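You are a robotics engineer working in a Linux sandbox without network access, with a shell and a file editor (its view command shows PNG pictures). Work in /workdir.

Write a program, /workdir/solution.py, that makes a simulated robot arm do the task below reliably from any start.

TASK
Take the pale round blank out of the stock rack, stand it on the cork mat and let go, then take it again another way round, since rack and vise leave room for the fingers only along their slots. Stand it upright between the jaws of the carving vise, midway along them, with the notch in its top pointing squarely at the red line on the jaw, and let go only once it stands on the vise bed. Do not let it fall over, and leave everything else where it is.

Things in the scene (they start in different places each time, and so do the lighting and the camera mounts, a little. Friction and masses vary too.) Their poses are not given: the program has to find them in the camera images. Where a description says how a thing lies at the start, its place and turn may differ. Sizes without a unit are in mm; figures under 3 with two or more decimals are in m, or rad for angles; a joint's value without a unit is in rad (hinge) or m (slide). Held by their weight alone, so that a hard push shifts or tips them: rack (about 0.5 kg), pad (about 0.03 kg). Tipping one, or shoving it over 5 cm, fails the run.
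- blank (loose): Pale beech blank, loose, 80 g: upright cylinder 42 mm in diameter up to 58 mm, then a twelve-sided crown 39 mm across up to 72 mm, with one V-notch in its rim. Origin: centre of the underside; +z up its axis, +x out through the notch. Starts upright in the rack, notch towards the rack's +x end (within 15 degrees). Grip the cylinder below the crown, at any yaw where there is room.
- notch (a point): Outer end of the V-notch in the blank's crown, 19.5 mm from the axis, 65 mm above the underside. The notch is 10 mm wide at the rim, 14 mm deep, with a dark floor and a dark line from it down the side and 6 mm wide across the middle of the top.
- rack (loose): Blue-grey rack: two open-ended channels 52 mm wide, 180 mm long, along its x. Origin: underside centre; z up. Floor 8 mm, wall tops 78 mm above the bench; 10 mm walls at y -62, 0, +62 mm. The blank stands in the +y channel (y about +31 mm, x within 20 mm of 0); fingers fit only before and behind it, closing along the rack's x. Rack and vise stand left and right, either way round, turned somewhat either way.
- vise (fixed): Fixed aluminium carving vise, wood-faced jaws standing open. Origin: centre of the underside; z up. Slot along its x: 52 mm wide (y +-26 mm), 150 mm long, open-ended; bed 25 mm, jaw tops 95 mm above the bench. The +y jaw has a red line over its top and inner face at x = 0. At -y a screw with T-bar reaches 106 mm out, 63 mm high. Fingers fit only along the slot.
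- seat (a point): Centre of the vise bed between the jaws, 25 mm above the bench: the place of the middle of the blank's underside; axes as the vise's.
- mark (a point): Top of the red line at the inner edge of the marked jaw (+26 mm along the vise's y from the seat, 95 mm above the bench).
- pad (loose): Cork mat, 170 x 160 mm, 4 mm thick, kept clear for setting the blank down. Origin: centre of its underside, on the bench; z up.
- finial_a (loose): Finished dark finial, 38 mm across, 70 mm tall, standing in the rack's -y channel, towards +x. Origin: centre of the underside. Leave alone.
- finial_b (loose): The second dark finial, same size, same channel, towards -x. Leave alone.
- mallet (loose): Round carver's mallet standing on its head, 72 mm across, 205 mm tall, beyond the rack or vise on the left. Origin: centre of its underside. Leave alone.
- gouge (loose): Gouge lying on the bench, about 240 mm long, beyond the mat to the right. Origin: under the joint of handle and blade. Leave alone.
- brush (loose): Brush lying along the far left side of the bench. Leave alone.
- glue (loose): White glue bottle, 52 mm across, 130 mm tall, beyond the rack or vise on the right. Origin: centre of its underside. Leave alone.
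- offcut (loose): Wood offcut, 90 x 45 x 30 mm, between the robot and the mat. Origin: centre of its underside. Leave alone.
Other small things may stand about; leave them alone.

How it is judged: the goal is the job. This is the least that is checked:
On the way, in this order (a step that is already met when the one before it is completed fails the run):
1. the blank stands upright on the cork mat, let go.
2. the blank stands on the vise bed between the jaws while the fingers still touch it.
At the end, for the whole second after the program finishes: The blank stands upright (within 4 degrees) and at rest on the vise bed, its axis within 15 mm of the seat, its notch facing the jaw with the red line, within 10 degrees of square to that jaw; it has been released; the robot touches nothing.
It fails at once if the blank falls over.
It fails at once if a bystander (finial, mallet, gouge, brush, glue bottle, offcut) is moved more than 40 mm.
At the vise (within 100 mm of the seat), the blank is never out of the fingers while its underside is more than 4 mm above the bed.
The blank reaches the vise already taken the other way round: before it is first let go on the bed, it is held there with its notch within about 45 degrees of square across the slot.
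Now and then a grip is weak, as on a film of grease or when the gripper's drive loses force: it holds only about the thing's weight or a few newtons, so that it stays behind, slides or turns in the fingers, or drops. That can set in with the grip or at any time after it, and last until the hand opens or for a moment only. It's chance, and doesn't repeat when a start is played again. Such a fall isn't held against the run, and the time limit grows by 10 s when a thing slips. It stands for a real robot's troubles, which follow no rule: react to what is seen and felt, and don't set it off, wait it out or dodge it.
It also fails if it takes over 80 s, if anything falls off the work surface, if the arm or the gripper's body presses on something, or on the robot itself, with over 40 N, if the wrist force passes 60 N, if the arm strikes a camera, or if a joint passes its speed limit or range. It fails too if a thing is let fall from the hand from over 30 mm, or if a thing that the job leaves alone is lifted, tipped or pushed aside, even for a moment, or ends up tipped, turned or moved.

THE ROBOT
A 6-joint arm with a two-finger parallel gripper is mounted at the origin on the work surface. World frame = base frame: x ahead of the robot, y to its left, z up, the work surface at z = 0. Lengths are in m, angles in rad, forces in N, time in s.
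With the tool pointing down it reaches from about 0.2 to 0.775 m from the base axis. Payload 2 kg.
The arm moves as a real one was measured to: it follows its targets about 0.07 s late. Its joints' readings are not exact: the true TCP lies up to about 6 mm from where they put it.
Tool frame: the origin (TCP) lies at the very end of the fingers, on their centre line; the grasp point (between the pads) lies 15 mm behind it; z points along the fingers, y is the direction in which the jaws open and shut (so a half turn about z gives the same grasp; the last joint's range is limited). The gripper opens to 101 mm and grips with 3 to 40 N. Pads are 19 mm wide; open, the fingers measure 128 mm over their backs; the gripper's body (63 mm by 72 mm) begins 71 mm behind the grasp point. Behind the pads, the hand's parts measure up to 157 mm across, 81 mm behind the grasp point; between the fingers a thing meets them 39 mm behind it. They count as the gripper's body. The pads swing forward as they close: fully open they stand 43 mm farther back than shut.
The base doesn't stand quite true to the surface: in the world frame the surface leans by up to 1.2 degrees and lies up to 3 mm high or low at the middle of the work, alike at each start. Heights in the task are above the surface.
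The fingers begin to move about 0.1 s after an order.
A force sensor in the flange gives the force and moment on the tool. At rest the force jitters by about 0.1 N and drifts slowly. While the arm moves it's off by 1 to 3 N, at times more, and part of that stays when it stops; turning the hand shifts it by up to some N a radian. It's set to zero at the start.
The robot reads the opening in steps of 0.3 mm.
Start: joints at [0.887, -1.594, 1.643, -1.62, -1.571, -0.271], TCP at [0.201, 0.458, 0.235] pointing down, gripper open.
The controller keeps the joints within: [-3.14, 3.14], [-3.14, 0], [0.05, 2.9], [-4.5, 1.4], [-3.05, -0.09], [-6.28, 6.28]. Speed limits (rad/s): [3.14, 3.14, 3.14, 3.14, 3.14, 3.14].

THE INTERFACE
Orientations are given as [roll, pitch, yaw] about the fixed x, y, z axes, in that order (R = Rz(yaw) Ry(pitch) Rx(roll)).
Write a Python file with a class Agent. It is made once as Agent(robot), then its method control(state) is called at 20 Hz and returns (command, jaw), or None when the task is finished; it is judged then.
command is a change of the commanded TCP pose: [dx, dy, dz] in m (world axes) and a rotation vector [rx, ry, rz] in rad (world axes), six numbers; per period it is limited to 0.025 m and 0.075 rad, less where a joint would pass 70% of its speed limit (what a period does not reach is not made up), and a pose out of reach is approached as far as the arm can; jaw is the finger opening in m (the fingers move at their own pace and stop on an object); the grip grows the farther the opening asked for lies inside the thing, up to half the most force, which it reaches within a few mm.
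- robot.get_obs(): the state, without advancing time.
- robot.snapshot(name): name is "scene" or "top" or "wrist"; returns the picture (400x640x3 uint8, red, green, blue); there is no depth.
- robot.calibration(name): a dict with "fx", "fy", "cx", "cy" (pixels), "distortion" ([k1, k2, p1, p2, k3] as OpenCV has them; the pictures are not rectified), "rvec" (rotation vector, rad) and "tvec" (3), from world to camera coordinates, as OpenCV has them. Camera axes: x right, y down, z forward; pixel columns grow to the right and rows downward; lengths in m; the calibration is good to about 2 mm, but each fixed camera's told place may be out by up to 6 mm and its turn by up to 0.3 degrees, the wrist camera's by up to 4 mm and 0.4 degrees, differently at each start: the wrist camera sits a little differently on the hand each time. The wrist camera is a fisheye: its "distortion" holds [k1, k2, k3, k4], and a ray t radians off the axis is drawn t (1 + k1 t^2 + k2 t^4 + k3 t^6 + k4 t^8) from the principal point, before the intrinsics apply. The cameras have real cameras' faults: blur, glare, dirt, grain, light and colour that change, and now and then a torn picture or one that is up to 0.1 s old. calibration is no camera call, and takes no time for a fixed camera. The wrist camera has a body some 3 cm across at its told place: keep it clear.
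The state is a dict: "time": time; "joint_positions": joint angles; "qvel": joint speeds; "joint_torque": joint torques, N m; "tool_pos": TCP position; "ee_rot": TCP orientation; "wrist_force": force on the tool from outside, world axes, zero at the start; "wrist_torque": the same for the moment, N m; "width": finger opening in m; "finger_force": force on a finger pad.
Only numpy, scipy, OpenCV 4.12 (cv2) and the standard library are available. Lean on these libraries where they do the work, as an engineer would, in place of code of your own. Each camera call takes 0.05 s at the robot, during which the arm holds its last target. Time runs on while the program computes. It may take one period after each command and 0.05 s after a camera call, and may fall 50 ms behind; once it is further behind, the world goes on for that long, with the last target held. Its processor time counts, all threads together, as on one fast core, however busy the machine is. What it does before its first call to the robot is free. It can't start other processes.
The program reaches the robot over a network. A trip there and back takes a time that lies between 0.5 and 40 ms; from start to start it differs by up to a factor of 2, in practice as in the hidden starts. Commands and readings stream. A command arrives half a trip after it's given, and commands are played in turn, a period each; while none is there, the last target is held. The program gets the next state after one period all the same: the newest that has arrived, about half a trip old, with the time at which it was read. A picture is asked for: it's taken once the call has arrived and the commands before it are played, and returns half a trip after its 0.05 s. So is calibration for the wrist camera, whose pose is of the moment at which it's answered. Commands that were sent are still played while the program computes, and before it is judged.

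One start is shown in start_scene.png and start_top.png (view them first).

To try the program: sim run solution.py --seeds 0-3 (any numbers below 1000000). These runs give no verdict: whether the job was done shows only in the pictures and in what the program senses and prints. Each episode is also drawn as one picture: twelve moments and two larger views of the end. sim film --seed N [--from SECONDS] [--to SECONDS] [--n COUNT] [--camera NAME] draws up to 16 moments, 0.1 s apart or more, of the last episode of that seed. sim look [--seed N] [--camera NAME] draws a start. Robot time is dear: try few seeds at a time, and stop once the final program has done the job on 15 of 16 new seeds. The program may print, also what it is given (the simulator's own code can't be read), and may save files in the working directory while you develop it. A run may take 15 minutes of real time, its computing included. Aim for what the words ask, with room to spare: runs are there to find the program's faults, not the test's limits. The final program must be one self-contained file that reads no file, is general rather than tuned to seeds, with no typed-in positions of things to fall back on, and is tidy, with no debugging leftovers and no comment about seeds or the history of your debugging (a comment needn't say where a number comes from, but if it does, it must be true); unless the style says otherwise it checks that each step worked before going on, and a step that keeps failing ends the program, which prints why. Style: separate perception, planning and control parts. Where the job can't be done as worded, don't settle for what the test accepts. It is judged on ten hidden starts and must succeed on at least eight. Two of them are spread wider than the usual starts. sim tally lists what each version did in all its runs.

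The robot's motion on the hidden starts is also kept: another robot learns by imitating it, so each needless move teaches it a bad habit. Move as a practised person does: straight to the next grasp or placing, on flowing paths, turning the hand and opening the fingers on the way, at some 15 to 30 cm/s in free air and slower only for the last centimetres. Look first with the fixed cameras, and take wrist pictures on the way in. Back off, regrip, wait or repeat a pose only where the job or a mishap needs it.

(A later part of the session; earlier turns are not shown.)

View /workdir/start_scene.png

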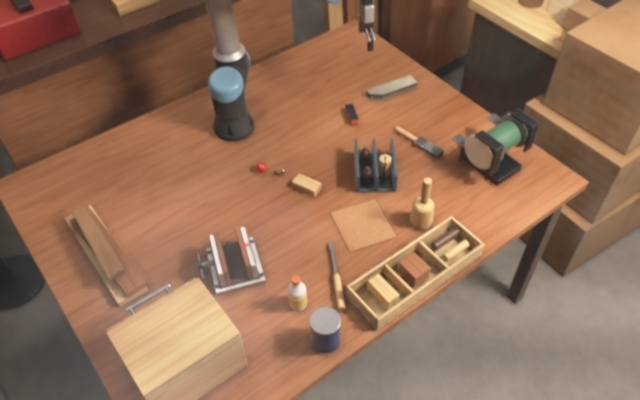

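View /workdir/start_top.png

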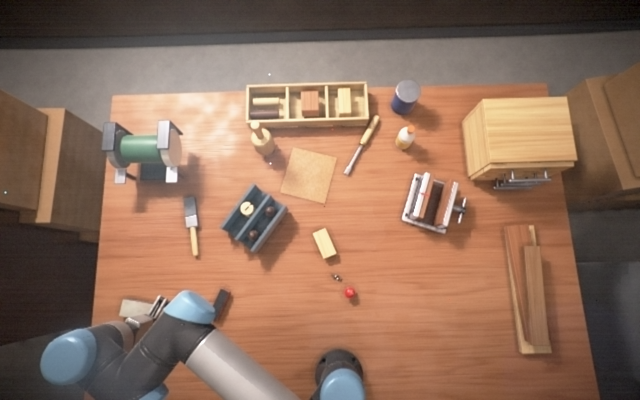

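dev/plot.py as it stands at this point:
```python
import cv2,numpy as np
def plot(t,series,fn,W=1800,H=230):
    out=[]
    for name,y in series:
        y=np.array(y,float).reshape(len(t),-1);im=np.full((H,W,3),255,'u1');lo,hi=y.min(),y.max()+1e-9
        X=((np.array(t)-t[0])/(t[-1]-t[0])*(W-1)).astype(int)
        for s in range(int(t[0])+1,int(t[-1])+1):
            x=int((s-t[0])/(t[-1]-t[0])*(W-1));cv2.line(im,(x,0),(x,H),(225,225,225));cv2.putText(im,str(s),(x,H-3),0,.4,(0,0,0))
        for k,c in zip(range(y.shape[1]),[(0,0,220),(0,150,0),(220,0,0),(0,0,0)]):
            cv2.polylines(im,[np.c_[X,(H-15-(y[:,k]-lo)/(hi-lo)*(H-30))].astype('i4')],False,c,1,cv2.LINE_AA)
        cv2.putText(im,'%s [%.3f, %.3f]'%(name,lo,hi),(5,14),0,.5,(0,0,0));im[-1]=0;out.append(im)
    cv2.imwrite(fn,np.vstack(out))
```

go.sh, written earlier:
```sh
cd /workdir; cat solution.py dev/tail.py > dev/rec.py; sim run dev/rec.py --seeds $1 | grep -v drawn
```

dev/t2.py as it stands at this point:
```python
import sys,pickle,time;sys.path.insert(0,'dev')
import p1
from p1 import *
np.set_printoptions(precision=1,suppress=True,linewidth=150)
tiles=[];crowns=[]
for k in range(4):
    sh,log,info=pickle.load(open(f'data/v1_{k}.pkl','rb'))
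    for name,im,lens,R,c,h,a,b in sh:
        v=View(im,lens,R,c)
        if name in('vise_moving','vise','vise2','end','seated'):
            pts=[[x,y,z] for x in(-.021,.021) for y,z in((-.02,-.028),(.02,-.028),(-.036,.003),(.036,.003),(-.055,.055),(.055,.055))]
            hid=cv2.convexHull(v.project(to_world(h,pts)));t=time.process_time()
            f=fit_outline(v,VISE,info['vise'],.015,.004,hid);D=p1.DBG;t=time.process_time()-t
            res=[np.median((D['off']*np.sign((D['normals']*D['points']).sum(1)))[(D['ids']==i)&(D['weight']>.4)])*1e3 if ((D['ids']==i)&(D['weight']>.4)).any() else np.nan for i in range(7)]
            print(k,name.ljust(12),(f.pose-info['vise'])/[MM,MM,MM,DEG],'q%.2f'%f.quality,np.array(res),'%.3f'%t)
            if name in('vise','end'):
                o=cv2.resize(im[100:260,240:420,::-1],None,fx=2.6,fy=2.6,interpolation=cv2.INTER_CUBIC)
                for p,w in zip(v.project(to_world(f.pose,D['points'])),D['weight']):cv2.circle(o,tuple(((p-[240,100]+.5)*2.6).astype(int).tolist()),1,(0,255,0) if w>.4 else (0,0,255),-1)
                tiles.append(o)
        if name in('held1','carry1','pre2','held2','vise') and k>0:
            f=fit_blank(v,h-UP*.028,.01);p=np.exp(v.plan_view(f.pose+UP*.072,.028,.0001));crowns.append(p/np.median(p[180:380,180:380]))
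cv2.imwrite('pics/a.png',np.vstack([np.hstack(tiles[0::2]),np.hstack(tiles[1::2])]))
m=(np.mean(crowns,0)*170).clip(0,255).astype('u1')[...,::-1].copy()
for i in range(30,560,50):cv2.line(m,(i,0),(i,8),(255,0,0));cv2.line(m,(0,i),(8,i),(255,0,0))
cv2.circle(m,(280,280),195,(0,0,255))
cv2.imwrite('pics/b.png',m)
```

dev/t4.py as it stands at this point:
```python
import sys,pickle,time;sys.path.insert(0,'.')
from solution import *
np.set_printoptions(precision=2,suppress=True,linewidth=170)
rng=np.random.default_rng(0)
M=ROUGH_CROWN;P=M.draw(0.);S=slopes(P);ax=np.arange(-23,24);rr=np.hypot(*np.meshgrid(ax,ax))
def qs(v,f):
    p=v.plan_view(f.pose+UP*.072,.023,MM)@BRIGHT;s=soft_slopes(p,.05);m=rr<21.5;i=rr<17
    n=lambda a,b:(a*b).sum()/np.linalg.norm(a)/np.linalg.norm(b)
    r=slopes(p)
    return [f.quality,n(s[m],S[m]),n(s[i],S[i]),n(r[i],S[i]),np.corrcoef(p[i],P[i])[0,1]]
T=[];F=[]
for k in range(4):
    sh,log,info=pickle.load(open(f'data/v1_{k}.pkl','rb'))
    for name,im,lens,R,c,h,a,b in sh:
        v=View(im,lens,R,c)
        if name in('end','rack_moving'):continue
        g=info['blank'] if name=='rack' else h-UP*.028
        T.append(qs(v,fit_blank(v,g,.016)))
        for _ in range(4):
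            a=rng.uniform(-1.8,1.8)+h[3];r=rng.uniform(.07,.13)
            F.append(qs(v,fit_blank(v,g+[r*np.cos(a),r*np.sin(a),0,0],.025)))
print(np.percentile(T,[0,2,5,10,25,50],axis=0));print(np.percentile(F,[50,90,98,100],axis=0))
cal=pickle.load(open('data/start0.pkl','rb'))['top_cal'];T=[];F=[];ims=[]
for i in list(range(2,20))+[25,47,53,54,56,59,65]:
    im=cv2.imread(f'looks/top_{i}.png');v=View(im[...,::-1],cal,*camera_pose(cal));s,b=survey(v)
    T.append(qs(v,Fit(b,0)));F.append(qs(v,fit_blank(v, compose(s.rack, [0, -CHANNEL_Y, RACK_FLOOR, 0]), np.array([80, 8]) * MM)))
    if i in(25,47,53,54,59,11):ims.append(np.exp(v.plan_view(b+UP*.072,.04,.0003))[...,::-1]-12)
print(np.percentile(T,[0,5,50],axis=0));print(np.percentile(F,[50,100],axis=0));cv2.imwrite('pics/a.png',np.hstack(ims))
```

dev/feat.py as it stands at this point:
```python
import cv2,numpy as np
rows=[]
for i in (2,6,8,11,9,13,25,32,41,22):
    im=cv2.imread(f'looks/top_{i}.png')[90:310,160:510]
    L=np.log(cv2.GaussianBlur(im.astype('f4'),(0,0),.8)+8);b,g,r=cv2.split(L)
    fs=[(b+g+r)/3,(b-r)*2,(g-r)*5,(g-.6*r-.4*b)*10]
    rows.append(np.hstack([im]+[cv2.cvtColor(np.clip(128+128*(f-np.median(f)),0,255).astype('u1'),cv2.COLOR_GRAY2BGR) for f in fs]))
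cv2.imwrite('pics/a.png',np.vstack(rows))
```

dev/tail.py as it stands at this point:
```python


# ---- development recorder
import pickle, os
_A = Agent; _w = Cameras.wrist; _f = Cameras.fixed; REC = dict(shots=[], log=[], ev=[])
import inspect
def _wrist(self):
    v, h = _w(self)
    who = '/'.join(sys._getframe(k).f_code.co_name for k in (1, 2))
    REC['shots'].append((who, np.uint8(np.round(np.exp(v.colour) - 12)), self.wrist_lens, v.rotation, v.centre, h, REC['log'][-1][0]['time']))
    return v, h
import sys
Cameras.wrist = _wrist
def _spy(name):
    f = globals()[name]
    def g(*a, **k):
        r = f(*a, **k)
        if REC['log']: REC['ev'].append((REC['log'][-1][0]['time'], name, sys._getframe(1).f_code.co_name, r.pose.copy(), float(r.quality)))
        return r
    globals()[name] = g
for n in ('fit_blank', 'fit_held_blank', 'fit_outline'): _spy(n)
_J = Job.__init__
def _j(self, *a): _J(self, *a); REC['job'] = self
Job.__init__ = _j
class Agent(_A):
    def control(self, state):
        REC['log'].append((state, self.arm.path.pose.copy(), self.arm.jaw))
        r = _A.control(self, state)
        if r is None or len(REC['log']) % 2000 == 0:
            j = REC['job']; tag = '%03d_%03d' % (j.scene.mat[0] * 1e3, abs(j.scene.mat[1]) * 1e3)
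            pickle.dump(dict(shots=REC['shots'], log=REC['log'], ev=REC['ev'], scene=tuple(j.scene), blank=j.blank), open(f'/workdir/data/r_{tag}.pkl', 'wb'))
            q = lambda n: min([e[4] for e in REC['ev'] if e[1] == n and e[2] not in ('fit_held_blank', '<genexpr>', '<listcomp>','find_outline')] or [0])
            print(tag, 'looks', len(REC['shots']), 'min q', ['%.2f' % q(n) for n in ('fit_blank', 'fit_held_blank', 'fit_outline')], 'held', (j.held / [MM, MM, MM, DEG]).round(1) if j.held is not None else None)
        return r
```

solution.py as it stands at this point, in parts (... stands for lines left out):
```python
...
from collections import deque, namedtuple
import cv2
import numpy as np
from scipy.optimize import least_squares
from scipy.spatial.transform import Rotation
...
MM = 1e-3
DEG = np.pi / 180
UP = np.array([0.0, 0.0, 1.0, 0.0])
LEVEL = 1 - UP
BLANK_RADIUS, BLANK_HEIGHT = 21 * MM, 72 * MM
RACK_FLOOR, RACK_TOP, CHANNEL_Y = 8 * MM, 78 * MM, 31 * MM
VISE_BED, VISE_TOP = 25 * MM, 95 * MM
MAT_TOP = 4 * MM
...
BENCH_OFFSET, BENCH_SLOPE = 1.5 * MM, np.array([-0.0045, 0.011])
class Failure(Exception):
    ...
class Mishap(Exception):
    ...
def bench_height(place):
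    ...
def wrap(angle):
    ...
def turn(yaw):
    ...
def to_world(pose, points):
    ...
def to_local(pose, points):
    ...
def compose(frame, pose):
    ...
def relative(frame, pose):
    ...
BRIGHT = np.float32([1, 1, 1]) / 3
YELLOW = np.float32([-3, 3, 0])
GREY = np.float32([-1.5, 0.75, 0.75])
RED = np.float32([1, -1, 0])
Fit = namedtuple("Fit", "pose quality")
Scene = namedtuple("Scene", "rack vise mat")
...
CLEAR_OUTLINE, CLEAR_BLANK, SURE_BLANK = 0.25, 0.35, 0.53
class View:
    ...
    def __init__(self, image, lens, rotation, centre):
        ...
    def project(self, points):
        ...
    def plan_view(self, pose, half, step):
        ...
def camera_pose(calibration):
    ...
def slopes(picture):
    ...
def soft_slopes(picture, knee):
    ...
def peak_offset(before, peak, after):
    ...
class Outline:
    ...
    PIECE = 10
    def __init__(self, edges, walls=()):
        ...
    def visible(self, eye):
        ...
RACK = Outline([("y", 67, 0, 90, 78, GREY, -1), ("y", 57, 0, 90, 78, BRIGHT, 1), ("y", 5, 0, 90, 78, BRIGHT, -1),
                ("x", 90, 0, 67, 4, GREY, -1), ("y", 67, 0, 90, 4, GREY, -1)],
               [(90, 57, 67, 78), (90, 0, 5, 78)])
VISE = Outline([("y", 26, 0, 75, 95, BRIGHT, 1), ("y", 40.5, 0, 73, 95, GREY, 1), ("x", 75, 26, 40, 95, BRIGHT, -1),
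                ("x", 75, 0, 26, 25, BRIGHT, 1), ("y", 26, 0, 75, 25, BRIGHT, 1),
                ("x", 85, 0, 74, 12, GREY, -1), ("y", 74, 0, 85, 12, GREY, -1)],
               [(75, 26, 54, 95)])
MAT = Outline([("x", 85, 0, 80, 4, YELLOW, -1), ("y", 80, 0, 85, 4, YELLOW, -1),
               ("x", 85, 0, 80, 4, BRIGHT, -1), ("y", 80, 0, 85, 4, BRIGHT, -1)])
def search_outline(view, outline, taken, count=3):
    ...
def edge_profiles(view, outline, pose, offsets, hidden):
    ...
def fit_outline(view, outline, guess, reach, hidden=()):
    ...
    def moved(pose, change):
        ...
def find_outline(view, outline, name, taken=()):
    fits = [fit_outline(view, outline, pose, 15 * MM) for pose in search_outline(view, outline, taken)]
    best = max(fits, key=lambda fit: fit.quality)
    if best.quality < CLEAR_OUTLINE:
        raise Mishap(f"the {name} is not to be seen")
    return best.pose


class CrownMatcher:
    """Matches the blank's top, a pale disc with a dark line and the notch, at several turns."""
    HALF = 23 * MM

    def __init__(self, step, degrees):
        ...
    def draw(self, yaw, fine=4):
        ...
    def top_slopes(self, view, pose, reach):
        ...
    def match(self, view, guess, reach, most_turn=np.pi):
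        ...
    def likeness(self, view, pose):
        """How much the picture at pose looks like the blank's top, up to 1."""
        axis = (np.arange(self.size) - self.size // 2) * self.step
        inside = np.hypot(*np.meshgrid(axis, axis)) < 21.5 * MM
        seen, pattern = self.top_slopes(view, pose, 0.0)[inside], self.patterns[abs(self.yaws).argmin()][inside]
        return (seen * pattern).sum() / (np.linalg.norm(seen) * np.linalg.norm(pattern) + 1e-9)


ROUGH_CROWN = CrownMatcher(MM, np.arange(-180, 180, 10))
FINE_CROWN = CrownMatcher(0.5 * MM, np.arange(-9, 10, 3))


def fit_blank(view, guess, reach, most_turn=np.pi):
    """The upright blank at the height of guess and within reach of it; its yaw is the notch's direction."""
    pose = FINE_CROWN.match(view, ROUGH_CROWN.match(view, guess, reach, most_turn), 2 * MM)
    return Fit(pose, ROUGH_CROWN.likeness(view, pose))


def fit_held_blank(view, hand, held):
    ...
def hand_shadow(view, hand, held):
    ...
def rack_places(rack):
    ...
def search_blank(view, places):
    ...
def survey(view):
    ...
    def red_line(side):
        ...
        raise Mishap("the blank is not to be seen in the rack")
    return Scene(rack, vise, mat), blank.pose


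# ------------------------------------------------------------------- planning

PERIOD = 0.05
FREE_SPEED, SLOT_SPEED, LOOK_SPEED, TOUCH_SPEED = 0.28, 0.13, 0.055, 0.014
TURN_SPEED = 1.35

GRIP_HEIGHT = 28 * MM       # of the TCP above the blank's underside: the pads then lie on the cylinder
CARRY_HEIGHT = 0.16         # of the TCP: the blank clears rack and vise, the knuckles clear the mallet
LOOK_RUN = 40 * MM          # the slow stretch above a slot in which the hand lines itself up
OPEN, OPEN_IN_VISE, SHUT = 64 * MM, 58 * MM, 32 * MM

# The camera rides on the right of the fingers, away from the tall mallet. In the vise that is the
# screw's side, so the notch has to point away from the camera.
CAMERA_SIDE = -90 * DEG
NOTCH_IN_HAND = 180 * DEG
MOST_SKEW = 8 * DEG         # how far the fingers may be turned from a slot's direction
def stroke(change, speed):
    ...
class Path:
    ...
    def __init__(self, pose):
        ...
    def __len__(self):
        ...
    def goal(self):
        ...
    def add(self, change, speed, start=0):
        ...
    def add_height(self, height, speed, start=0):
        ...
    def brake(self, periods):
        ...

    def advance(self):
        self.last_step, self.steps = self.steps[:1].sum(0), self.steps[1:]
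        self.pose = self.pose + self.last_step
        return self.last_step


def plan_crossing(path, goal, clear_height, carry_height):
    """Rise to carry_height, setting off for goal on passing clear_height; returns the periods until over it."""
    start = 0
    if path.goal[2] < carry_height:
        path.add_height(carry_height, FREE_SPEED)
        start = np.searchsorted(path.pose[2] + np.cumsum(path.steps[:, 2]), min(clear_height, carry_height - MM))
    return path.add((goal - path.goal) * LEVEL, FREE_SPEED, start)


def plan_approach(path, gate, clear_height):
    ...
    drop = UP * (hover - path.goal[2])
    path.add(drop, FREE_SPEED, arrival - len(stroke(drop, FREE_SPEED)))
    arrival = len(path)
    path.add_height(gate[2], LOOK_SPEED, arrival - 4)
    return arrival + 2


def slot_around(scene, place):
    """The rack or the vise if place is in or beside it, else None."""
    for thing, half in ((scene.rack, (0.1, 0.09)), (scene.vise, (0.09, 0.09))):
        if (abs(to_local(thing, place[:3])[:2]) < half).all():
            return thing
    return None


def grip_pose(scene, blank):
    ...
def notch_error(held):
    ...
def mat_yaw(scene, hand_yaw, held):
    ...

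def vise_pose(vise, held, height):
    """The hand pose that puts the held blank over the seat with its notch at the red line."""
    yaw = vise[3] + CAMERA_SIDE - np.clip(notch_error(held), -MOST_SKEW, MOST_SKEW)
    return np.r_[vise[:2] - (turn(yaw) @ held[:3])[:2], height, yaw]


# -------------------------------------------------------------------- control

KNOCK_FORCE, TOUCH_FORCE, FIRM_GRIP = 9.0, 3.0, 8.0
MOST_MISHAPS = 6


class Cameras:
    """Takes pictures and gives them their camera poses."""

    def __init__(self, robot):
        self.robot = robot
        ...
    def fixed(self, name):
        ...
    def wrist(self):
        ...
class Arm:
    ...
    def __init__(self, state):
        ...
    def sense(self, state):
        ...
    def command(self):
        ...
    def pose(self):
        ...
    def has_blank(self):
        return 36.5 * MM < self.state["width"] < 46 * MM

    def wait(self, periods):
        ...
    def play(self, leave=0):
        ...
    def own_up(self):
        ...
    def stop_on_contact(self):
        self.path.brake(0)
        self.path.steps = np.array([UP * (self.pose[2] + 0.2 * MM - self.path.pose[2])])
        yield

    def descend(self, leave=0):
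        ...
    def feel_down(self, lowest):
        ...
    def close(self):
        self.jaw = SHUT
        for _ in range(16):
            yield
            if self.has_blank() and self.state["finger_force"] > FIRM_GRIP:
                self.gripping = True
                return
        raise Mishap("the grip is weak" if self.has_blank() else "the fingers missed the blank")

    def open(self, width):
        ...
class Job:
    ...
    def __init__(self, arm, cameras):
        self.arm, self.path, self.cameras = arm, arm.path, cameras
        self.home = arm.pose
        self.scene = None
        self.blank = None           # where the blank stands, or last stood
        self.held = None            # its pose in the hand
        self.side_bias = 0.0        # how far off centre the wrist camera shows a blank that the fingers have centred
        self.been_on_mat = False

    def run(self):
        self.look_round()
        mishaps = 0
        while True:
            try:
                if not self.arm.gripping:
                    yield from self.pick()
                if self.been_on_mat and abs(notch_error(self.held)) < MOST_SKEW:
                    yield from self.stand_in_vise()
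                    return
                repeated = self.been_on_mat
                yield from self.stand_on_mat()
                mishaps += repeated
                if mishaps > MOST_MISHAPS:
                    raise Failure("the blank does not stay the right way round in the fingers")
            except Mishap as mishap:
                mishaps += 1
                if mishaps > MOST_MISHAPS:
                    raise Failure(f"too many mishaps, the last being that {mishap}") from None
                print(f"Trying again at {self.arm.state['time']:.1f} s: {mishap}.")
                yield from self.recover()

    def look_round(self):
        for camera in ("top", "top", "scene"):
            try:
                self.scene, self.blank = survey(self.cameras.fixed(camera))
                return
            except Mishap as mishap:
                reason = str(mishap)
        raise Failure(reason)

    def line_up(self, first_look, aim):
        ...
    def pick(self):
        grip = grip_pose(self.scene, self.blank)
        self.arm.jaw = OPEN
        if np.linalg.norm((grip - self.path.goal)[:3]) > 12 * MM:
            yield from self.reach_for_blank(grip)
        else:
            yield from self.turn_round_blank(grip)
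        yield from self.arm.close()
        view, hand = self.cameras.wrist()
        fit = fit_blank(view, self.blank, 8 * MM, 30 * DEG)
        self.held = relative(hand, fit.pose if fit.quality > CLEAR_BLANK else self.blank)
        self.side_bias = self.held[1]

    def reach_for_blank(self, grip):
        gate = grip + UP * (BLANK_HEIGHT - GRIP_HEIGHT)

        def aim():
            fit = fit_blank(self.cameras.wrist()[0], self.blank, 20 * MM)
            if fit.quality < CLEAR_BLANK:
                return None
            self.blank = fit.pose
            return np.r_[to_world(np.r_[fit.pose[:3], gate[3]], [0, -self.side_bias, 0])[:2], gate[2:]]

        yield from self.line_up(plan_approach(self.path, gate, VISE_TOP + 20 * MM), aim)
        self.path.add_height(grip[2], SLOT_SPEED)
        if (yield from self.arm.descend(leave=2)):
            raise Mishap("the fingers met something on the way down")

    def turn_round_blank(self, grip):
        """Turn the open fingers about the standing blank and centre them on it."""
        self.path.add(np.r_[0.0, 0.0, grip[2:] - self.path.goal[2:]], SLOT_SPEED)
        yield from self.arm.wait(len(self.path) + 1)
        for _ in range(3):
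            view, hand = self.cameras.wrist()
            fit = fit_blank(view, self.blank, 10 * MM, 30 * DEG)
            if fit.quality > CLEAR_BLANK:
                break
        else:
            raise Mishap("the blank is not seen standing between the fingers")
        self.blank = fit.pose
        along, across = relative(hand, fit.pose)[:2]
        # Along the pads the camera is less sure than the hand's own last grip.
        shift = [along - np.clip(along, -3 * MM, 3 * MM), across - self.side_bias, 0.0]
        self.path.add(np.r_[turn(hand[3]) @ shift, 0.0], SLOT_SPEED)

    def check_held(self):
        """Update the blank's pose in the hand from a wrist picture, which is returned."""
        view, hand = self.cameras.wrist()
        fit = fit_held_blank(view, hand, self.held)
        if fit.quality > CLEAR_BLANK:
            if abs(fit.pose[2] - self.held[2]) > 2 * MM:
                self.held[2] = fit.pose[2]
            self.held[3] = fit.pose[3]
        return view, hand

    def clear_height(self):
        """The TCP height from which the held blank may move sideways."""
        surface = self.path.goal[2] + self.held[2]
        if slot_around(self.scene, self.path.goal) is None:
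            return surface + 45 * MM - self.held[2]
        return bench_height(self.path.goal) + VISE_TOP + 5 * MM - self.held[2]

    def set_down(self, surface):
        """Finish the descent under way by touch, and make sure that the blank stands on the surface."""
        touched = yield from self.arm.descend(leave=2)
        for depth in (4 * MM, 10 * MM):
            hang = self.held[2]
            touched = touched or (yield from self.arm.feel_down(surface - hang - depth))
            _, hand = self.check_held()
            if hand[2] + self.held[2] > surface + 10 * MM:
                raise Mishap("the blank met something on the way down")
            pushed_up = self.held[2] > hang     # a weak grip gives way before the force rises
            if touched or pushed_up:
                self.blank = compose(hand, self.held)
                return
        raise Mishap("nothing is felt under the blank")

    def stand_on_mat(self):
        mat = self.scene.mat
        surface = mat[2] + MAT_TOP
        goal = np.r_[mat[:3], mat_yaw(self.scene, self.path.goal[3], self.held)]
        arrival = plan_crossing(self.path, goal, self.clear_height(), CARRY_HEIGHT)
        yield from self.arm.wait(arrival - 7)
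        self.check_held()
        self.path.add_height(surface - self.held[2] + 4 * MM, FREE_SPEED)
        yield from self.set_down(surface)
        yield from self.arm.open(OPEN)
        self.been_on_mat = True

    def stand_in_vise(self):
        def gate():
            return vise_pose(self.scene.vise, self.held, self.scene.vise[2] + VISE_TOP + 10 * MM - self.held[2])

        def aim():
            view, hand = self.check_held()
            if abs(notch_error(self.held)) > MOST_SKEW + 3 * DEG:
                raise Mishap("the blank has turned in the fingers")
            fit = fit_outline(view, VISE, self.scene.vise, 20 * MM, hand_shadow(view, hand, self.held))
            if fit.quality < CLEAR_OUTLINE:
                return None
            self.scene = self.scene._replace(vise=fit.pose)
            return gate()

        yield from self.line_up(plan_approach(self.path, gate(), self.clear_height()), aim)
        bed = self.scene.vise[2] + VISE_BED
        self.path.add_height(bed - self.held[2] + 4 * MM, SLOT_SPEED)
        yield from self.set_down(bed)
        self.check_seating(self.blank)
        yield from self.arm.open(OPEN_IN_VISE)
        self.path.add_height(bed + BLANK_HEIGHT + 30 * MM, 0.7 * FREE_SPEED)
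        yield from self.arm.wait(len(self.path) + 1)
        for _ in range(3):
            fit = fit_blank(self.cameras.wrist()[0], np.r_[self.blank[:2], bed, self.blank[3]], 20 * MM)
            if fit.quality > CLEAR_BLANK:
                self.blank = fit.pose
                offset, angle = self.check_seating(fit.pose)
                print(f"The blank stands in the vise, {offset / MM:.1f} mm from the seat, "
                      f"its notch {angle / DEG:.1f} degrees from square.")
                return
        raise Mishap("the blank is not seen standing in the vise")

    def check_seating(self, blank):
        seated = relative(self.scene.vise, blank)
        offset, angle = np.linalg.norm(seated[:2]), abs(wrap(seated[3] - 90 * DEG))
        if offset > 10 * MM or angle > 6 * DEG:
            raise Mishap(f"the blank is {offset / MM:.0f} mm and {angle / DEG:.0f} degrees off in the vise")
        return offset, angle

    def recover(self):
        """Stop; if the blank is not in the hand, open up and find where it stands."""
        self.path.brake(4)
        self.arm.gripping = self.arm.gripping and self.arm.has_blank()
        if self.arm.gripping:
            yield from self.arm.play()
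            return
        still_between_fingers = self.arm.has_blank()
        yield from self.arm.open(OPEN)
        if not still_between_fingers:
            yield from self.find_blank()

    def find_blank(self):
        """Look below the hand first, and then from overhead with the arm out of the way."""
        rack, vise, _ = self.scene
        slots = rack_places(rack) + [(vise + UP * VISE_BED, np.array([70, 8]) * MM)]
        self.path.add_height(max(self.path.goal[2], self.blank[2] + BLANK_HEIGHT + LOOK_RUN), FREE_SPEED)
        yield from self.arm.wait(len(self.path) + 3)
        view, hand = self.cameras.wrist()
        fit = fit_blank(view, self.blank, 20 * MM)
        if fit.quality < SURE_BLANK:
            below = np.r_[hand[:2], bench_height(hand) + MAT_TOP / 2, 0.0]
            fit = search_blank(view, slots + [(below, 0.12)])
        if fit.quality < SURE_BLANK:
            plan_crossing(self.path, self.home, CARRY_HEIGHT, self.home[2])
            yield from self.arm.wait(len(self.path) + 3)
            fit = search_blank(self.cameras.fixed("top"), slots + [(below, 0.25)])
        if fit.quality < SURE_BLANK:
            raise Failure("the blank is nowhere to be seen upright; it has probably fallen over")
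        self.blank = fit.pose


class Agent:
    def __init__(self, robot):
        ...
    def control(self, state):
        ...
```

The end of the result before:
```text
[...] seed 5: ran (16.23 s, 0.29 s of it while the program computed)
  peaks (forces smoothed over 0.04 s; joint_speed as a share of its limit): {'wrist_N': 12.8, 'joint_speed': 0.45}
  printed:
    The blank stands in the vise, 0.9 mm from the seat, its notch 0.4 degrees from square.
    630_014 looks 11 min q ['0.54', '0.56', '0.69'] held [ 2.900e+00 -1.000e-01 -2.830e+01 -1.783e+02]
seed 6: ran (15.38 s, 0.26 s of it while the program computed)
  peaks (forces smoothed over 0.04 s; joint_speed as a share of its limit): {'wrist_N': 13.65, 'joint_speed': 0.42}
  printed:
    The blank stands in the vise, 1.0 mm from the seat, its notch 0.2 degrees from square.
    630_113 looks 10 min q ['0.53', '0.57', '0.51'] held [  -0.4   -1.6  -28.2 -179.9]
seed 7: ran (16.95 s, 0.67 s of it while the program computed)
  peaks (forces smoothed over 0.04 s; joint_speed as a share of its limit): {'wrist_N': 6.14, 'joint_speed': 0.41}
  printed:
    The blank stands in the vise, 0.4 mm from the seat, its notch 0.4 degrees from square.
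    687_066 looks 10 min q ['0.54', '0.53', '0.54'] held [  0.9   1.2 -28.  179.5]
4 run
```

```bash
cd /workdir; cat > dev/pl.py <<'E'
import sys;sys.path.insert(0,'dev')
from plot import *;import pickle
d=pickle.load(open(f'data/r_{sys.argv[1]}.pkl','rb'));log=d['log']
S=[l[0] for l in log];t=np.array([s['time'] for s in S]);P=np.array([s['tool_pos'] for s in S])
v=np.gradient(P,t,axis=0);yaw=np.unwrap([s['ee_rot'][2] for s in S])
plot(t,[('z',P[:,2]),('speed h,v,total',np.c_[np.hypot(v[:,0],v[:,1]),abs(v[:,2]),np.linalg.norm(v,axis=1)]),('yaw',np.degrees(yaw)),('fz',[s['wrist_force'][2] for s in S]),('w',[[l[0]['width'],l[2]] for l in log]),('grip',[s['finger_force'] for s in S])],'pics/a.png',H=190)
np.set_printoptions(precision=1,suppress=True)
for e in d['ev']:
    if e[2] not in('find_outline',):print('%.2f'%e[0],e[1],e[2],e[3]/[1e-3,1e-3,1e-3,np.pi/180],'%.2f'%e[4])
print('gaps',[(round(a,2),round(b,2)) for a,b in zip(t,np.diff(t)) if b>.06])
E
python3 dev/pl.py 687_066; ls pics | tail -5
```

View /workdir/pics/a.png

```text
0.01 fit_blank <genexpr> [ 487.2 -339.     3.1  -22.1] 0.72
0.01 fit_blank <genexpr> [ 480.4 -424.7    3.1  134.9] 0.38
4.16 fit_blank aim [ 484.6 -336.1    3.1  -23. ] 0.75
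4.87 fit_blank aim [ 484.8 -336.3    3.1  -23.3] 0.72
5.73 fit_blank pick [ 485.8 -337.3    3.1  -22.5] 0.68
7.94 fit_blank fit_held_blank [660.5   9.8 131.9  24.7] 0.69
7.94 fit_held_blank check_held [  0.2   1.2 -28.3 106. ] 0.69
9.16 fit_blank fit_held_blank [689.   65.9   3.2  30.2] 0.63
9.16 fit_held_blank check_held [  0.2   1.2 -28.4 105.6] 0.63
10.82 fit_blank turn_round_blank [687.3  65.2   3.2  30.3] 0.54
11.18 fit_blank pick [687.   65.2   3.2  30.8] 0.63
13.14 fit_blank fit_held_blank [ 506.5  317.7  140.  -279.1] 0.53
13.14 fit_held_blank check_held [  0.9   1.2 -28.5 178.8] 0.53
13.14 fit_outline aim [507.9 317.2   2.7  -7.1] 0.54
14.51 fit_blank fit_held_blank [508.  316.9  27.8  83.6] 0.54
14.51 fit_held_blank check_held [  0.9   1.1 -28.5 179.5] 0.54
15.53 fit_blank stand_in_vise [507.5 317.   27.7  83.2] 0.78
gaps [(np.float64(0.01), np.float64(0.7)), (np.float64(4.16), np.float64(0.16)), (np.float64(4.87), np.float64(0.17)), (np.float64(5.73), np.float64(0.11)), (np.float64(7.94), np.float64(0.12)), (np.float64(9.16), np.float64(0.11)), (np.float64(10.82), np.float64(0.12)), (np.float64(11.18), np.float64(0.11)), (np.float64(13.14), np.float64(0.17)), (np.float64(14.51), np.float64(0.12))]
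look_5.png
look_6.png
look_7.png
look_8.png
look_9.png
```

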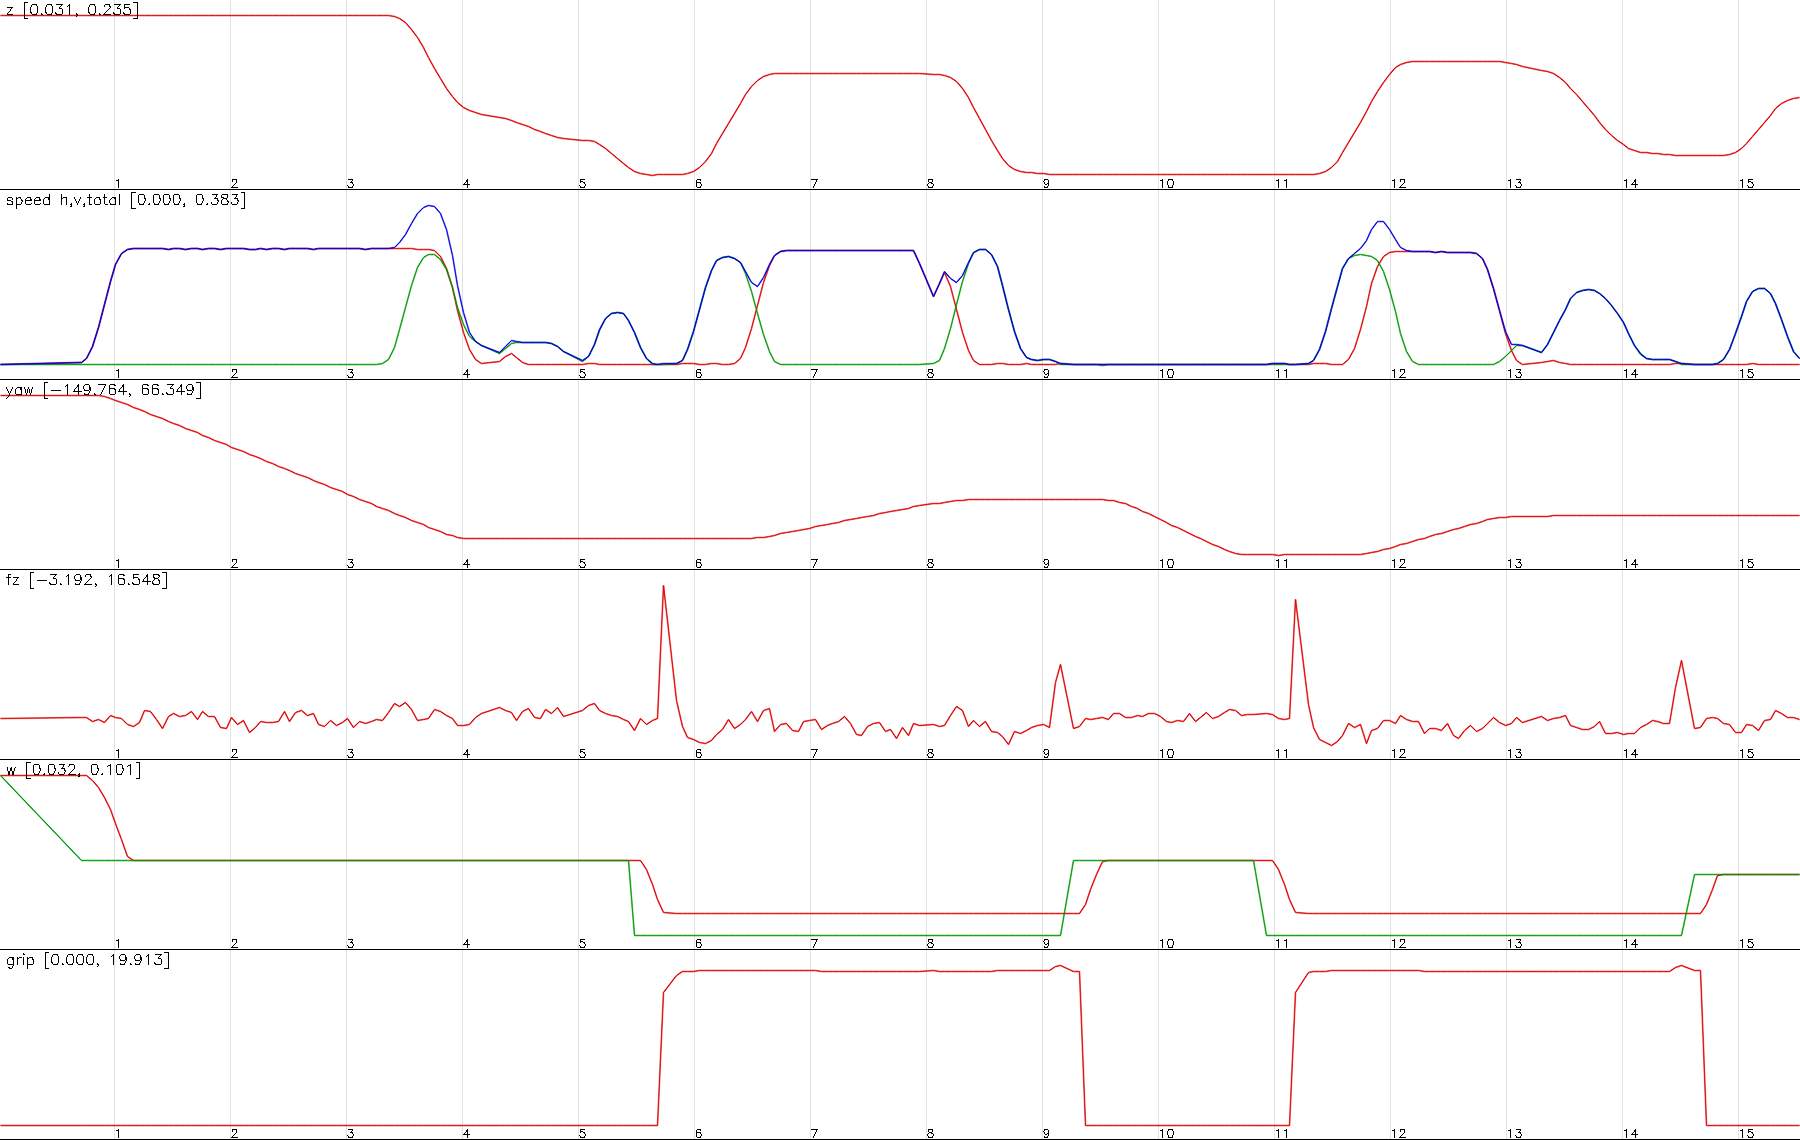

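```bash
cd /workdir; python3 - <<'E'
import pickle,cv2,numpy as np
d=pickle.load(open('data/start0.pkl','rb'))
a=cv2.resize(d['top'][0][70:230,430:610,::-1],None,fx=5,fy=5,interpolation=cv2.INTER_CUBIC)
b=cv2.resize(d['scene'][0][240:400,90:270,::-1],None,fx=5,fy=5,interpolation=cv2.INTER_CUBIC)
cv2.imwrite('pics/a.png',np.hstack([a,b]))
E
```

View /workdir/pics/a.png

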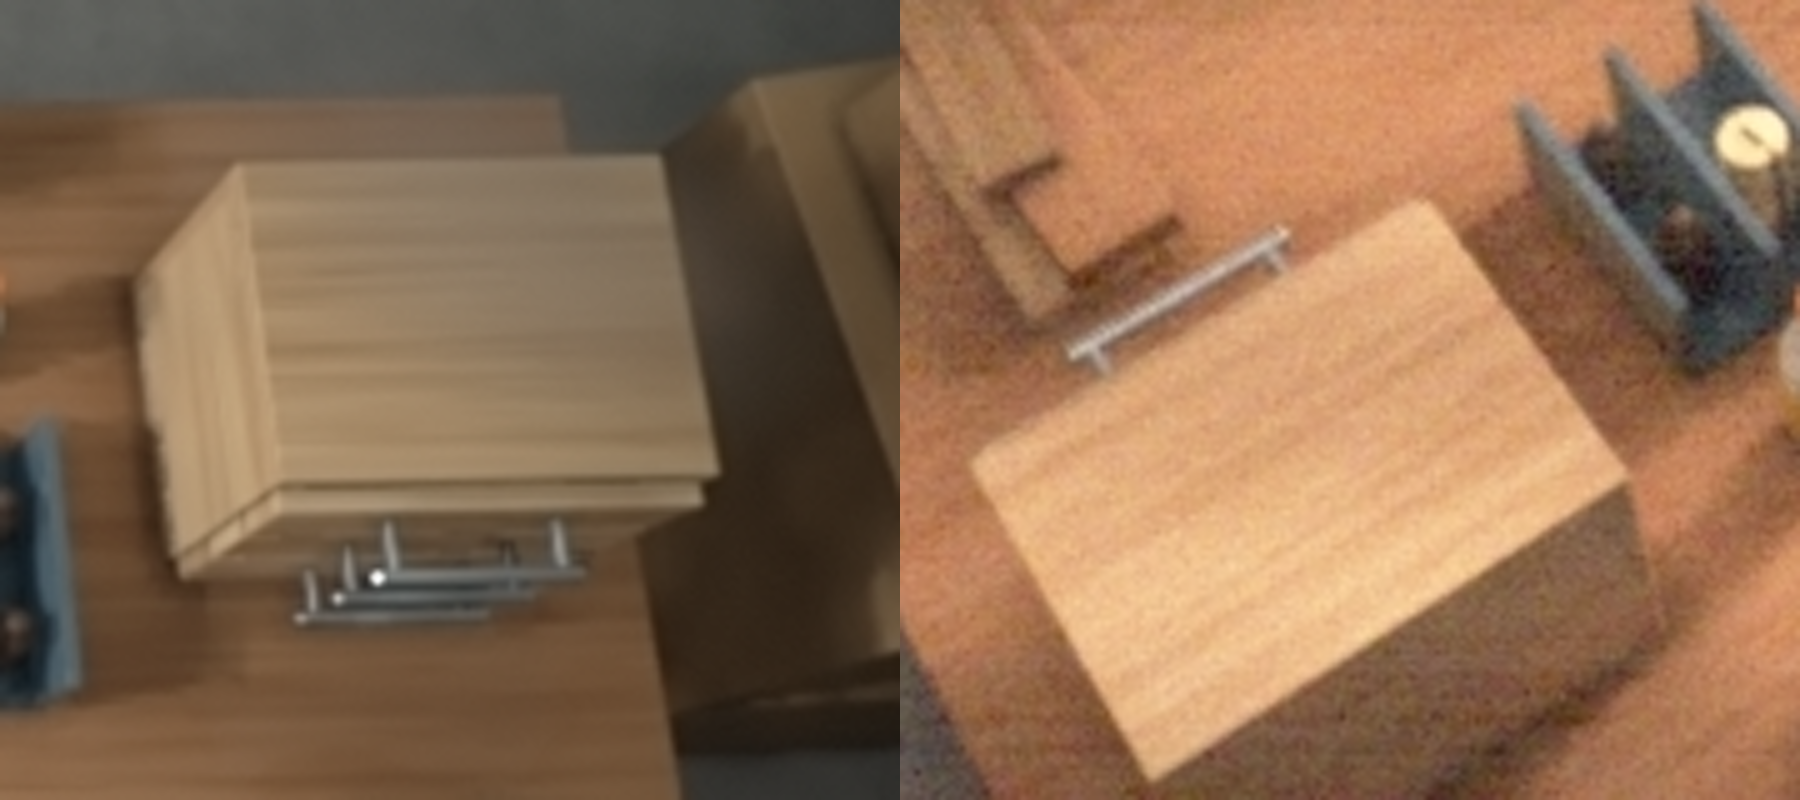

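```bash
cd /workdir; python3 - <<'E'
import pickle,cv2,numpy as np
from solution import *
d=pickle.load(open('data/start0.pkl','rb'))
def ray(n,u,v):
    c=d[n+'_cal'];K=np.array([[c['fx'],0,c['cx']],[0,c['fy'],c['cy']],[0,0,1]]);R,C=camera_pose(c)
    return C,R@np.r_[cv2.undistortPoints(np.array([[[u,v]]]),K,c['distortion'])[0,0],1]
for a,b in(((278,480),(1422,200)),((240,163),(1627,475))):
    C,r=ray('top',430+a[0]/5-.4,70+a[1]/5-.4);D,s=ray('scene',90+(b[0]-900)/5-.4,240+b[1]/5-.4)
    t=np.linalg.lstsq(np.c_[r,-s],D-C,rcond=None)[0];print(C+r*t[0],D+s*t[1])
E
```

```text
[ 0.62591372 -0.46520407  0.1891522 ] [ 0.62106489 -0.47238751  0.19100421]
[ 0.8272884  -0.46846773  0.18772322] [ 0.82588994 -0.47062664  0.1880262 ]
```

```bash
cd /workdir; python3 - <<'E'
s=open('solution.py').read()
def rep(a,b):
    global s
    assert s.count(a)==1,(s.count(a),a); s=s.replace(a,b)
rep('''    HALF = 23 * MM
''','''    HALF = 22.5 * MM
''')
rep('''ROUGH_CROWN = CrownMatcher(MM, np.arange(-180, 180, 10))
FINE_CROWN = CrownMatcher(0.5 * MM, np.arange(-9, 10, 3))''','''ROUGH_CROWN = CrownMatcher(1.5 * MM, np.arange(-180, 180, 12))
FINE_CROWN = CrownMatcher(0.75 * MM, np.arange(-12, 13, 4))''')
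rep('''most_turn), 2 * MM)
    return Fit(pose, ROUGH_CROWN.likeness(view, pose))''','''most_turn), 2.25 * MM)
    return Fit(pose, FINE_CROWN.likeness(view, pose))''')
rep("FREE_SPEED, SLOT_SPEED, LOOK_SPEED, TOUCH_SPEED = 0.28, 0.13, 0.055, 0.014","FREE_SPEED, SLOT_SPEED, LOOK_SPEED, TOUCH_SPEED = 0.27, 0.14, 0.06, 0.014")
a=s.index("def plan_crossing");b=s.index("def slot_around")
s=s[:a]+'''def plan_crossing(path, goal, height):
    """Rise to height and round the corner towards goal; returns the periods until the hand is over it."""
    start = path.add_height(height, FREE_SPEED) - CORNER if path.goal[2] < height else 0
    return path.add((goal - path.goal) * LEVEL, FREE_SPEED, start)


def plan_approach(path, gate):
    """Arc over to above gate and sink slowly to it; returns the periods until the hand is steady enough to look."""
    hover = gate[2] + LOOK_RUN
    far = np.linalg.norm((gate - path.goal)[:2]) > 40 * MM
    arrival = plan_crossing(path, gate, max(hover, CARRY_HEIGHT) if far else hover)
    drop = UP * (hover - path.goal[2])
    path.add(drop, SLOT_SPEED, arrival - len(stroke(drop, SLOT_SPEED)))
    arrival = len(path)
    path.add_height(gate[2], LOOK_SPEED, arrival - 4)
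    return arrival + 2


'''+s[b:]
rep('''TURN_SPEED = 1.35
''','''TURN_SPEED = 1.35
CORNER = 7                  # periods by which a level stroke and an upright one overlap
''')
a=s.index("    def clear_height");b=s.index("    def set_down");s=s[:a]+s[b:]
rep("plan_approach(self.path, gate, VISE_TOP + 20 * MM)","plan_approach(self.path, gate)")
rep("plan_approach(self.path, gate(), self.clear_height())","plan_approach(self.path, gate())")
rep("plan_crossing(self.path, goal, self.clear_height(), CARRY_HEIGHT)","plan_crossing(self.path, goal, CARRY_HEIGHT)")
rep("wait(arrival - 7)","wait(arrival - CORNER)")
rep("plan_crossing(self.path, self.home, CARRY_HEIGHT, self.home[2])","plan_crossing(self.path, self.home, self.home[2])")
rep('''        return 36.5 * MM < self.state["width"] < 46 * MM
''','''        return self.jaw == SHUT and self.state["width"] > 36.5 * MM
''')
rep('''            if self.has_blank() and self.state["finger_force"] > FIRM_GRIP:''','''            if self.has_blank() and self.state["width"] < 44 * MM and self.state["finger_force"] > FIRM_GRIP:''')
rep('''        self.held = relative(hand, fit.pose if fit.quality > CLEAR_BLANK else self.blank)
        self.side_bias = self.held[1]
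''','''        if fit.quality > CLEAR_BLANK:
            self.blank, self.side_bias = fit.pose, relative(hand, fit.pose)[1]
        self.held = relative(hand, self.blank)
''')
rep('''        yield from self.arm.open(OPEN)
        self.been_on_mat = True
''','''        yield from self.arm.open(OPEN)
        self.been_on_mat = True
        # The blank settles while the hand turns; after a small turn it needs a moment more.
        yield from self.arm.wait(SETTLING - len(stroke(np.r_[0, 0, 0, notch_error(self.held)], SLOT_SPEED)))
''')
rep('''MOST_MISHAPS = 6
''','''SETTLING = 16               # periods for which the blank stands free on the mat, at least
MOST_MISHAPS = 6
''')
a=s.index("    def run(self):");b=s.index("    def look_round")
s=s[:a]+'''    def run(self):
        self.look_round()
        setbacks = 0
        while not (self.let_go_in_vise and is_seated(self.scene.vise, self.blank)):
            if setbacks > MOST_SETBACKS:
                raise Failure(f"too many setbacks, the last being that {reason}")
            try:
                if not self.arm.gripping:
                    yield from self.pick()
                if not self.been_on_mat:
                    yield from self.stand_on_mat()
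                elif abs(notch_error(self.held)) < MOST_SKEW:
                    yield from self.stand_in_vise()
                else:
                    setbacks, reason = setbacks + 1, "the blank is the wrong way round in the fingers"
                    yield from self.stand_on_mat()
            except Mishap as mishap:
                setbacks, reason = setbacks + 1, str(mishap)
                print(f"Setback at {self.arm.state['time']:.1f} s: {reason}.")
                yield from self.recover()
        offset, angle = seating_error(self.scene.vise, self.blank)
        print(f"The blank stands in the vise, {offset / MM:.1f} mm from the seat, "
              f"its notch {angle / DEG:.1f} degrees from square.")

'''+s[b:]
s=s.replace("MOST_MISHAPS","MOST_SETBACKS")
rep('''        self.been_on_mat = False
''','''        self.been_on_mat = self.let_go_in_vise = False
''')
rep('''        self.arm.jaw = OPEN
        if np''','''        self.arm.jaw, self.let_go_in_vise = OPEN, False
        if np''')
a=s.index("        self.check_seating(self.blank)\n");b=s.index("    def recover")
s=s[:a]+'''        if not is_seated(self.scene.vise, self.blank):
            raise Mishap("the blank is not true in the vise")
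        yield from self.arm.open(OPEN_IN_VISE)
        self.let_go_in_vise = True
        self.path.add_height(bed + BLANK_HEIGHT + 30 * MM, 0.75 * FREE_SPEED)
        yield from self.arm.wait(len(self.path) + 1)
        self.see_blank(20 * MM, np.pi)
        if not is_seated(self.scene.vise, self.blank):
            raise Mishap("the blank has moved in the vise")

'''+s[b:]
rep('''        for _ in range(3):
            view, hand = self.cameras.wrist()
            fit = fit_blank(view, self.blank, 10 * MM, 30 * DEG)
            if fit.quality > CLEAR_BLANK:
                break
        else:
            raise Mishap("the blank is not seen standing between the fingers")
        self.blank = fit.pose
        along, across = relative(hand, fit.pose)[:2]
''','''        hand = self.see_blank(10 * MM, 36 * DEG)
        along, across = relative(hand, self.blank)[:2]
''')
rep("fit_blank(view, self.blank, 8 * MM, 30 * DEG)","fit_blank(view, self.blank, 8 * MM, 36 * DEG)")
rep('''    def check_held(self):''','''    def see_blank(self, reach, most_turn):
        """Update the standing blank's pose from a wrist picture; returns the hand's pose."""
        for _ in range(3):
            view, hand = self.cameras.wrist()
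            fit = fit_blank(view, self.blank, reach, most_turn)
            if fit.quality > CLEAR_BLANK:
                self.blank = fit.pose
                return hand
        raise Mishap("the blank is not seen where it was stood")

    def check_held(self):''')
rep("                self.blank = compose(hand, self.held)\n","                self.blank = compose(hand, self.held) * LEVEL + UP * surface\n")
rep('''# -------------------------------------------------------------------- control
''','''def seating_error(vise, blank):
    """The blank's distance from the seat and its notch's angle from the red line."""
    error = relative(vise, blank) - [0, 0, VISE_BED, 0]
    return np.linalg.norm(error[:3]), abs(wrap(error[3] - 90 * DEG))


def is_seated(vise, blank):
    offset, angle = seating_error(vise, blank)
    return offset < 10 * MM and angle < 6 * DEG


# -------------------------------------------------------------------- control
''')
rep('''        self.path.brake(0)
''','')
open('solution.py','w').write(s)
E
cat > dev/t5.py <<'E'
import sys,pickle,time;sys.path.insert(0,'.')
from solution import *
np.set_printoptions(precision=2,suppress=True,linewidth=170)
rng=np.random.default_rng(0);T=[];F=[];U=np.array([MM,MM,MM,DEG])
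for k in range(4):
    sh,log,info=pickle.load(open(f'data/v1_{k}.pkl','rb'));A=[]
    for name,im,lens,R,c,h,a,b in sh:
        v=View(im,lens,R,c)
        if name in('end','rack_moving'):continue
        g=info['blank'] if name=='rack' else h-UP*.028
        t=time.process_time();f=fit_blank(v,g,.02);t=time.process_time()-t;T.append(f.quality);A.append(relative(h,f.pose)/U)
        for _ in range(4):
            a=rng.uniform(-1.8,1.8)+h[3];r=rng.uniform(.07,.13)
            F.append(fit_blank(v,g+[r*np.cos(a),r*np.sin(a),0,0],.025).quality)
    print(np.array(A)[1:,[0,1,3]].T,t)
print(np.percentile(T,[0,2,5,10,25,50]));print(np.percentile(F,[50,90,98,100]))
cal=pickle.load(open('data/start0.pkl','rb'))['top_cal'];T=[];F=[];A=[]
for i in range(2,71):
    im=cv2.imread(f'looks/top_{i}.png');v=View(im[...,::-1],cal,*camera_pose(cal));s,b=survey(v)
    T.append([fit_blank(v,*p).quality for p in rack_places(s.rack)]);A.append(relative(s.rack,b)[3]/DEG)
print(np.percentile(T,[0,5,50,100],axis=0),np.round(A))
for k in range(4):
    info=pickle.load(open(f'data/v1_{k}.pkl','rb'))[2]
    try:
        s,b=survey(View(info['scene'],info['scal'],*camera_pose(info['scal'])));print('scene cam',[(x-info[n])/U for x,n in zip((*s,b),('rack','vise','mat','blank'))])
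    except Mishap as m:print(m)
E
OPENBLAS_NUM_THREADS=1 python3 dev/t5.py
```

```text
[[  -0.9     0.15    0.03    0.25    0.28   -1.77   -1.16   -1.38   -1.55   -1.53   -1.36   -1.2 ]
 [  -0.5    -1.34   -1.18   -1.43   -1.28    0.71   -1.05   -0.9    -0.86   -0.88   -1.     -0.94]
 [  99.28  102.06  103.16  101.74  103.3  -178.09 -177.59 -177.61 -177.66 -177.56 -177.63 -177.99]] 0.03039012200000002
[[  -0.41   -0.14   -0.36   -0.07    0.73    0.81    1.19    1.31    1.24    1.27    1.42    2.39]
 [   0.14   -0.41   -0.39   -0.31   -0.51   -0.23   -0.01    0.05    0.02    0.03   -0.1    -0.48]
 [  89.8    89.62   87.63   88.1    88.7  -179.38 -179.46 -179.92  179.29  179.32  179.64  179.72]] 0.022675704000000074
[[ -0.3    0.15   0.32   0.22  -0.69  -1.81  -1.31  -1.57  -1.67  -1.69  -1.6   -1.18]
 [  0.41  -0.35  -0.39  -0.35  -0.22  -0.71  -0.41  -0.61  -0.52  -0.54  -0.58   0.3 ]
 [ -4.95  -6.37  -7.01  -7.38  -5.44 177.89   0.72 177.38 178.37 178.53 178.63 178.61]] 0.023363804999999793
[[   0.25    0.7     0.92    1.15    1.57   -0.53   -0.22    0.07    0.18    0.2     0.11    1.06]
 [   0.1     3.11    3.12    3.27    2.73    4.55    2.89    3.2     3.18    3.15    3.01    2.29]
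 [  84.14   85.43   85.27   83.84   83.56 -179.3  -179.54  180.   -179.73 -179.27 -179.5  -179.12]] 0.026420146999999616
[0.32 0.38 0.43 0.49 0.55 0.61]
[0.25 0.32 0.4  0.44]
[[0.64 0.16]
 [0.67 0.22]
 [0.69 0.29]
 [0.72 0.41]] [-98.   0.   0.   0.   9.  15.  -8. -14.   7.   5. -12.  -3.  13.   3. -11. -12.  -6.   8.  -8.  16.   2. -10.  13. -81.  -7.  12.  13.  18.  14.   7.  10.  -1.   8.
  -4.   8.  -8.   9. -10.   3.  -3.   9.  -7.  14.   1.  12.  87.  -4.   8.   1.  -8. -12. 179. -12. -13.  13.  15.  -9. -95.  -7.   3.  -8. -10.   8.   0.   9.   9.
  10.  15. -10.]
scene cam [array([-23.6 ,   8.75,   0.7 ,  -0.31]), array([-16.29,   9.51,   0.26,  -0.58]), array([-19.28,   9.6 ,   0.83,   0.13]), array([-19.19,   8.89,   0.7 ,  -2.74])]
scene cam [array([-0.76, -0.46,  0.19, -0.35]), array([-1.03, -0.35,  0.73,  0.35]), array([-2.02,  1.67,  0.63,  0.18]), array([ 0.47, -1.67,  0.19,  0.57])]
scene cam [array([-6.58,  8.92,  0.  , -0.37]), array([-8.47,  6.66,  0.68,  0.48]), array([-10.  ,   9.42,   0.7 ,   0.13]), array([-11.04,   8.75,   0.  ,   1.29])]
scene cam [array([ 6.59, -6.54, -0.15, -0.59]), array([ 8.08, -9.24,  0.41, -0.24]), array([ 5.09, -5.6 ,  2.04, -0.02]), array([ 3.75, -5.19, -0.15, -1.52])]
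```

```bash
cd /workdir; sed -i "s/(j.held \/ \[MM, MM, MM, DEG\]).round(1)/(j.held \/ [MM, MM, MM, DEG]).round(1).tolist()/" dev/tail.py; bash dev/go.sh 8-15
```

```text
seed 8: ran (16.66 s, 0.33 s of it while the program computed)
  peaks (forces smoothed over 0.04 s; joint_speed as a share of its limit): {'wrist_N': 15.28, 'joint_speed': 0.42}
  printed:
    The blank stands in the vise, 1.1 mm from the seat, its notch 0.0 degrees from square.
    481_017 looks 11 min q ['0.52', '0.60', '0.74'] held [-0.1, 1.5, -28.0, -179.3]
seed 9: ran (15.77 s, 0.22 s of it while the program computed)
  peaks (forces smoothed over 0.04 s; joint_speed as a share of its limit): {'wrist_N': 13.25, 'joint_speed': 0.43}
  printed:
    The blank stands in the vise, 1.0 mm from the seat, its notch 0.9 degrees from square.
    522_086 looks 11 min q ['0.61', '0.44', '0.59'] held [1.5, -1.5, -28.2, 179.7]
seed 10: ran (15.71 s, 0.31 s of it while the program computed)
  peaks (forces smoothed over 0.04 s; joint_speed as a share of its limit): {'wrist_N': 10.42, 'joint_speed': 0.42}
  printed:
    The blank stands in the vise, 0.5 mm from the seat, its notch 0.1 degrees from square.
    611_045 looks 10 min q ['0.53', '0.55', '0.77'] held [0.0, 3.2, -28.2, -178.7]
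seed 11: ran (16.01 s, 0.2 s of it while the program computed)
  peaks (forces smoothed over 0.04 s; joint_speed as a share of its limit): {'wrist_N': 10.23, 'joint_speed': 0.42}
  printed:
    The blank stands in the vise, 0.9 mm from the seat, its notch 0.3 degrees from square.
    527_058 looks 11 min q ['0.53', '0.52', '0.64'] held [-1.6, -0.5, -28.0, -179.3]
seed 12: ran (16.79 s, 0.35 s of it while the program computed)
  peaks (forces smoothed over 0.04 s; joint_speed as a share of its limit): {'wrist_N': 10.79, 'joint_speed': 0.41}
  printed:
    The blank stands in the vise, 1.3 mm from the seat, its notch 0.0 degrees from square.
    687_136 looks 11 min q ['0.61', '0.56', '0.65'] held [1.7, 0.1, -28.3, -179.9]
seed 13: ran (17.24 s, 0.33 s of it while the program computed)
  peaks (forces smoothed over 0.04 s; joint_speed as a share of its limit): {'wrist_N': 9.66, 'joint_speed': 0.41}
  printed:
    The blank stands in the vise, 1.6 mm from the seat, its notch 0.1 degrees from square.
    572_095 looks 11 min q ['0.61', '0.56', '0.72'] held [0.8, -1.9, -28.2, -178.9]
seed 14: ran (16.87 s, 0.45 s of it while the program computed)
  peaks (forces smoothed over 0.04 s; joint_speed as a share of its limit): {'wrist_N': 12.63, 'joint_speed': 0.43}
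  printed:
    The blank stands in the vise, 1.2 mm from the seat, its notch 0.6 degrees from square.
    534_042 looks 10 min q ['0.55', '0.52', '0.68'] held [-0.3, -0.6, -28.2, -179.4]
seed 15: ran (16.92 s, 0.28 s of it while the program computed)
  peaks (forces smoothed over 0.04 s; joint_speed as a share of its limit): {'wrist_N': 13.05, 'joint_speed': 0.43}
  printed:
    The blank stands in the vise, 0.3 mm from the seat, its notch 0.8 degrees from square.
    590_056 looks 10 min q ['0.49', '0.60', '0.65'] held [0.7, 3.7, -28.2, -179.2]
8 run
```

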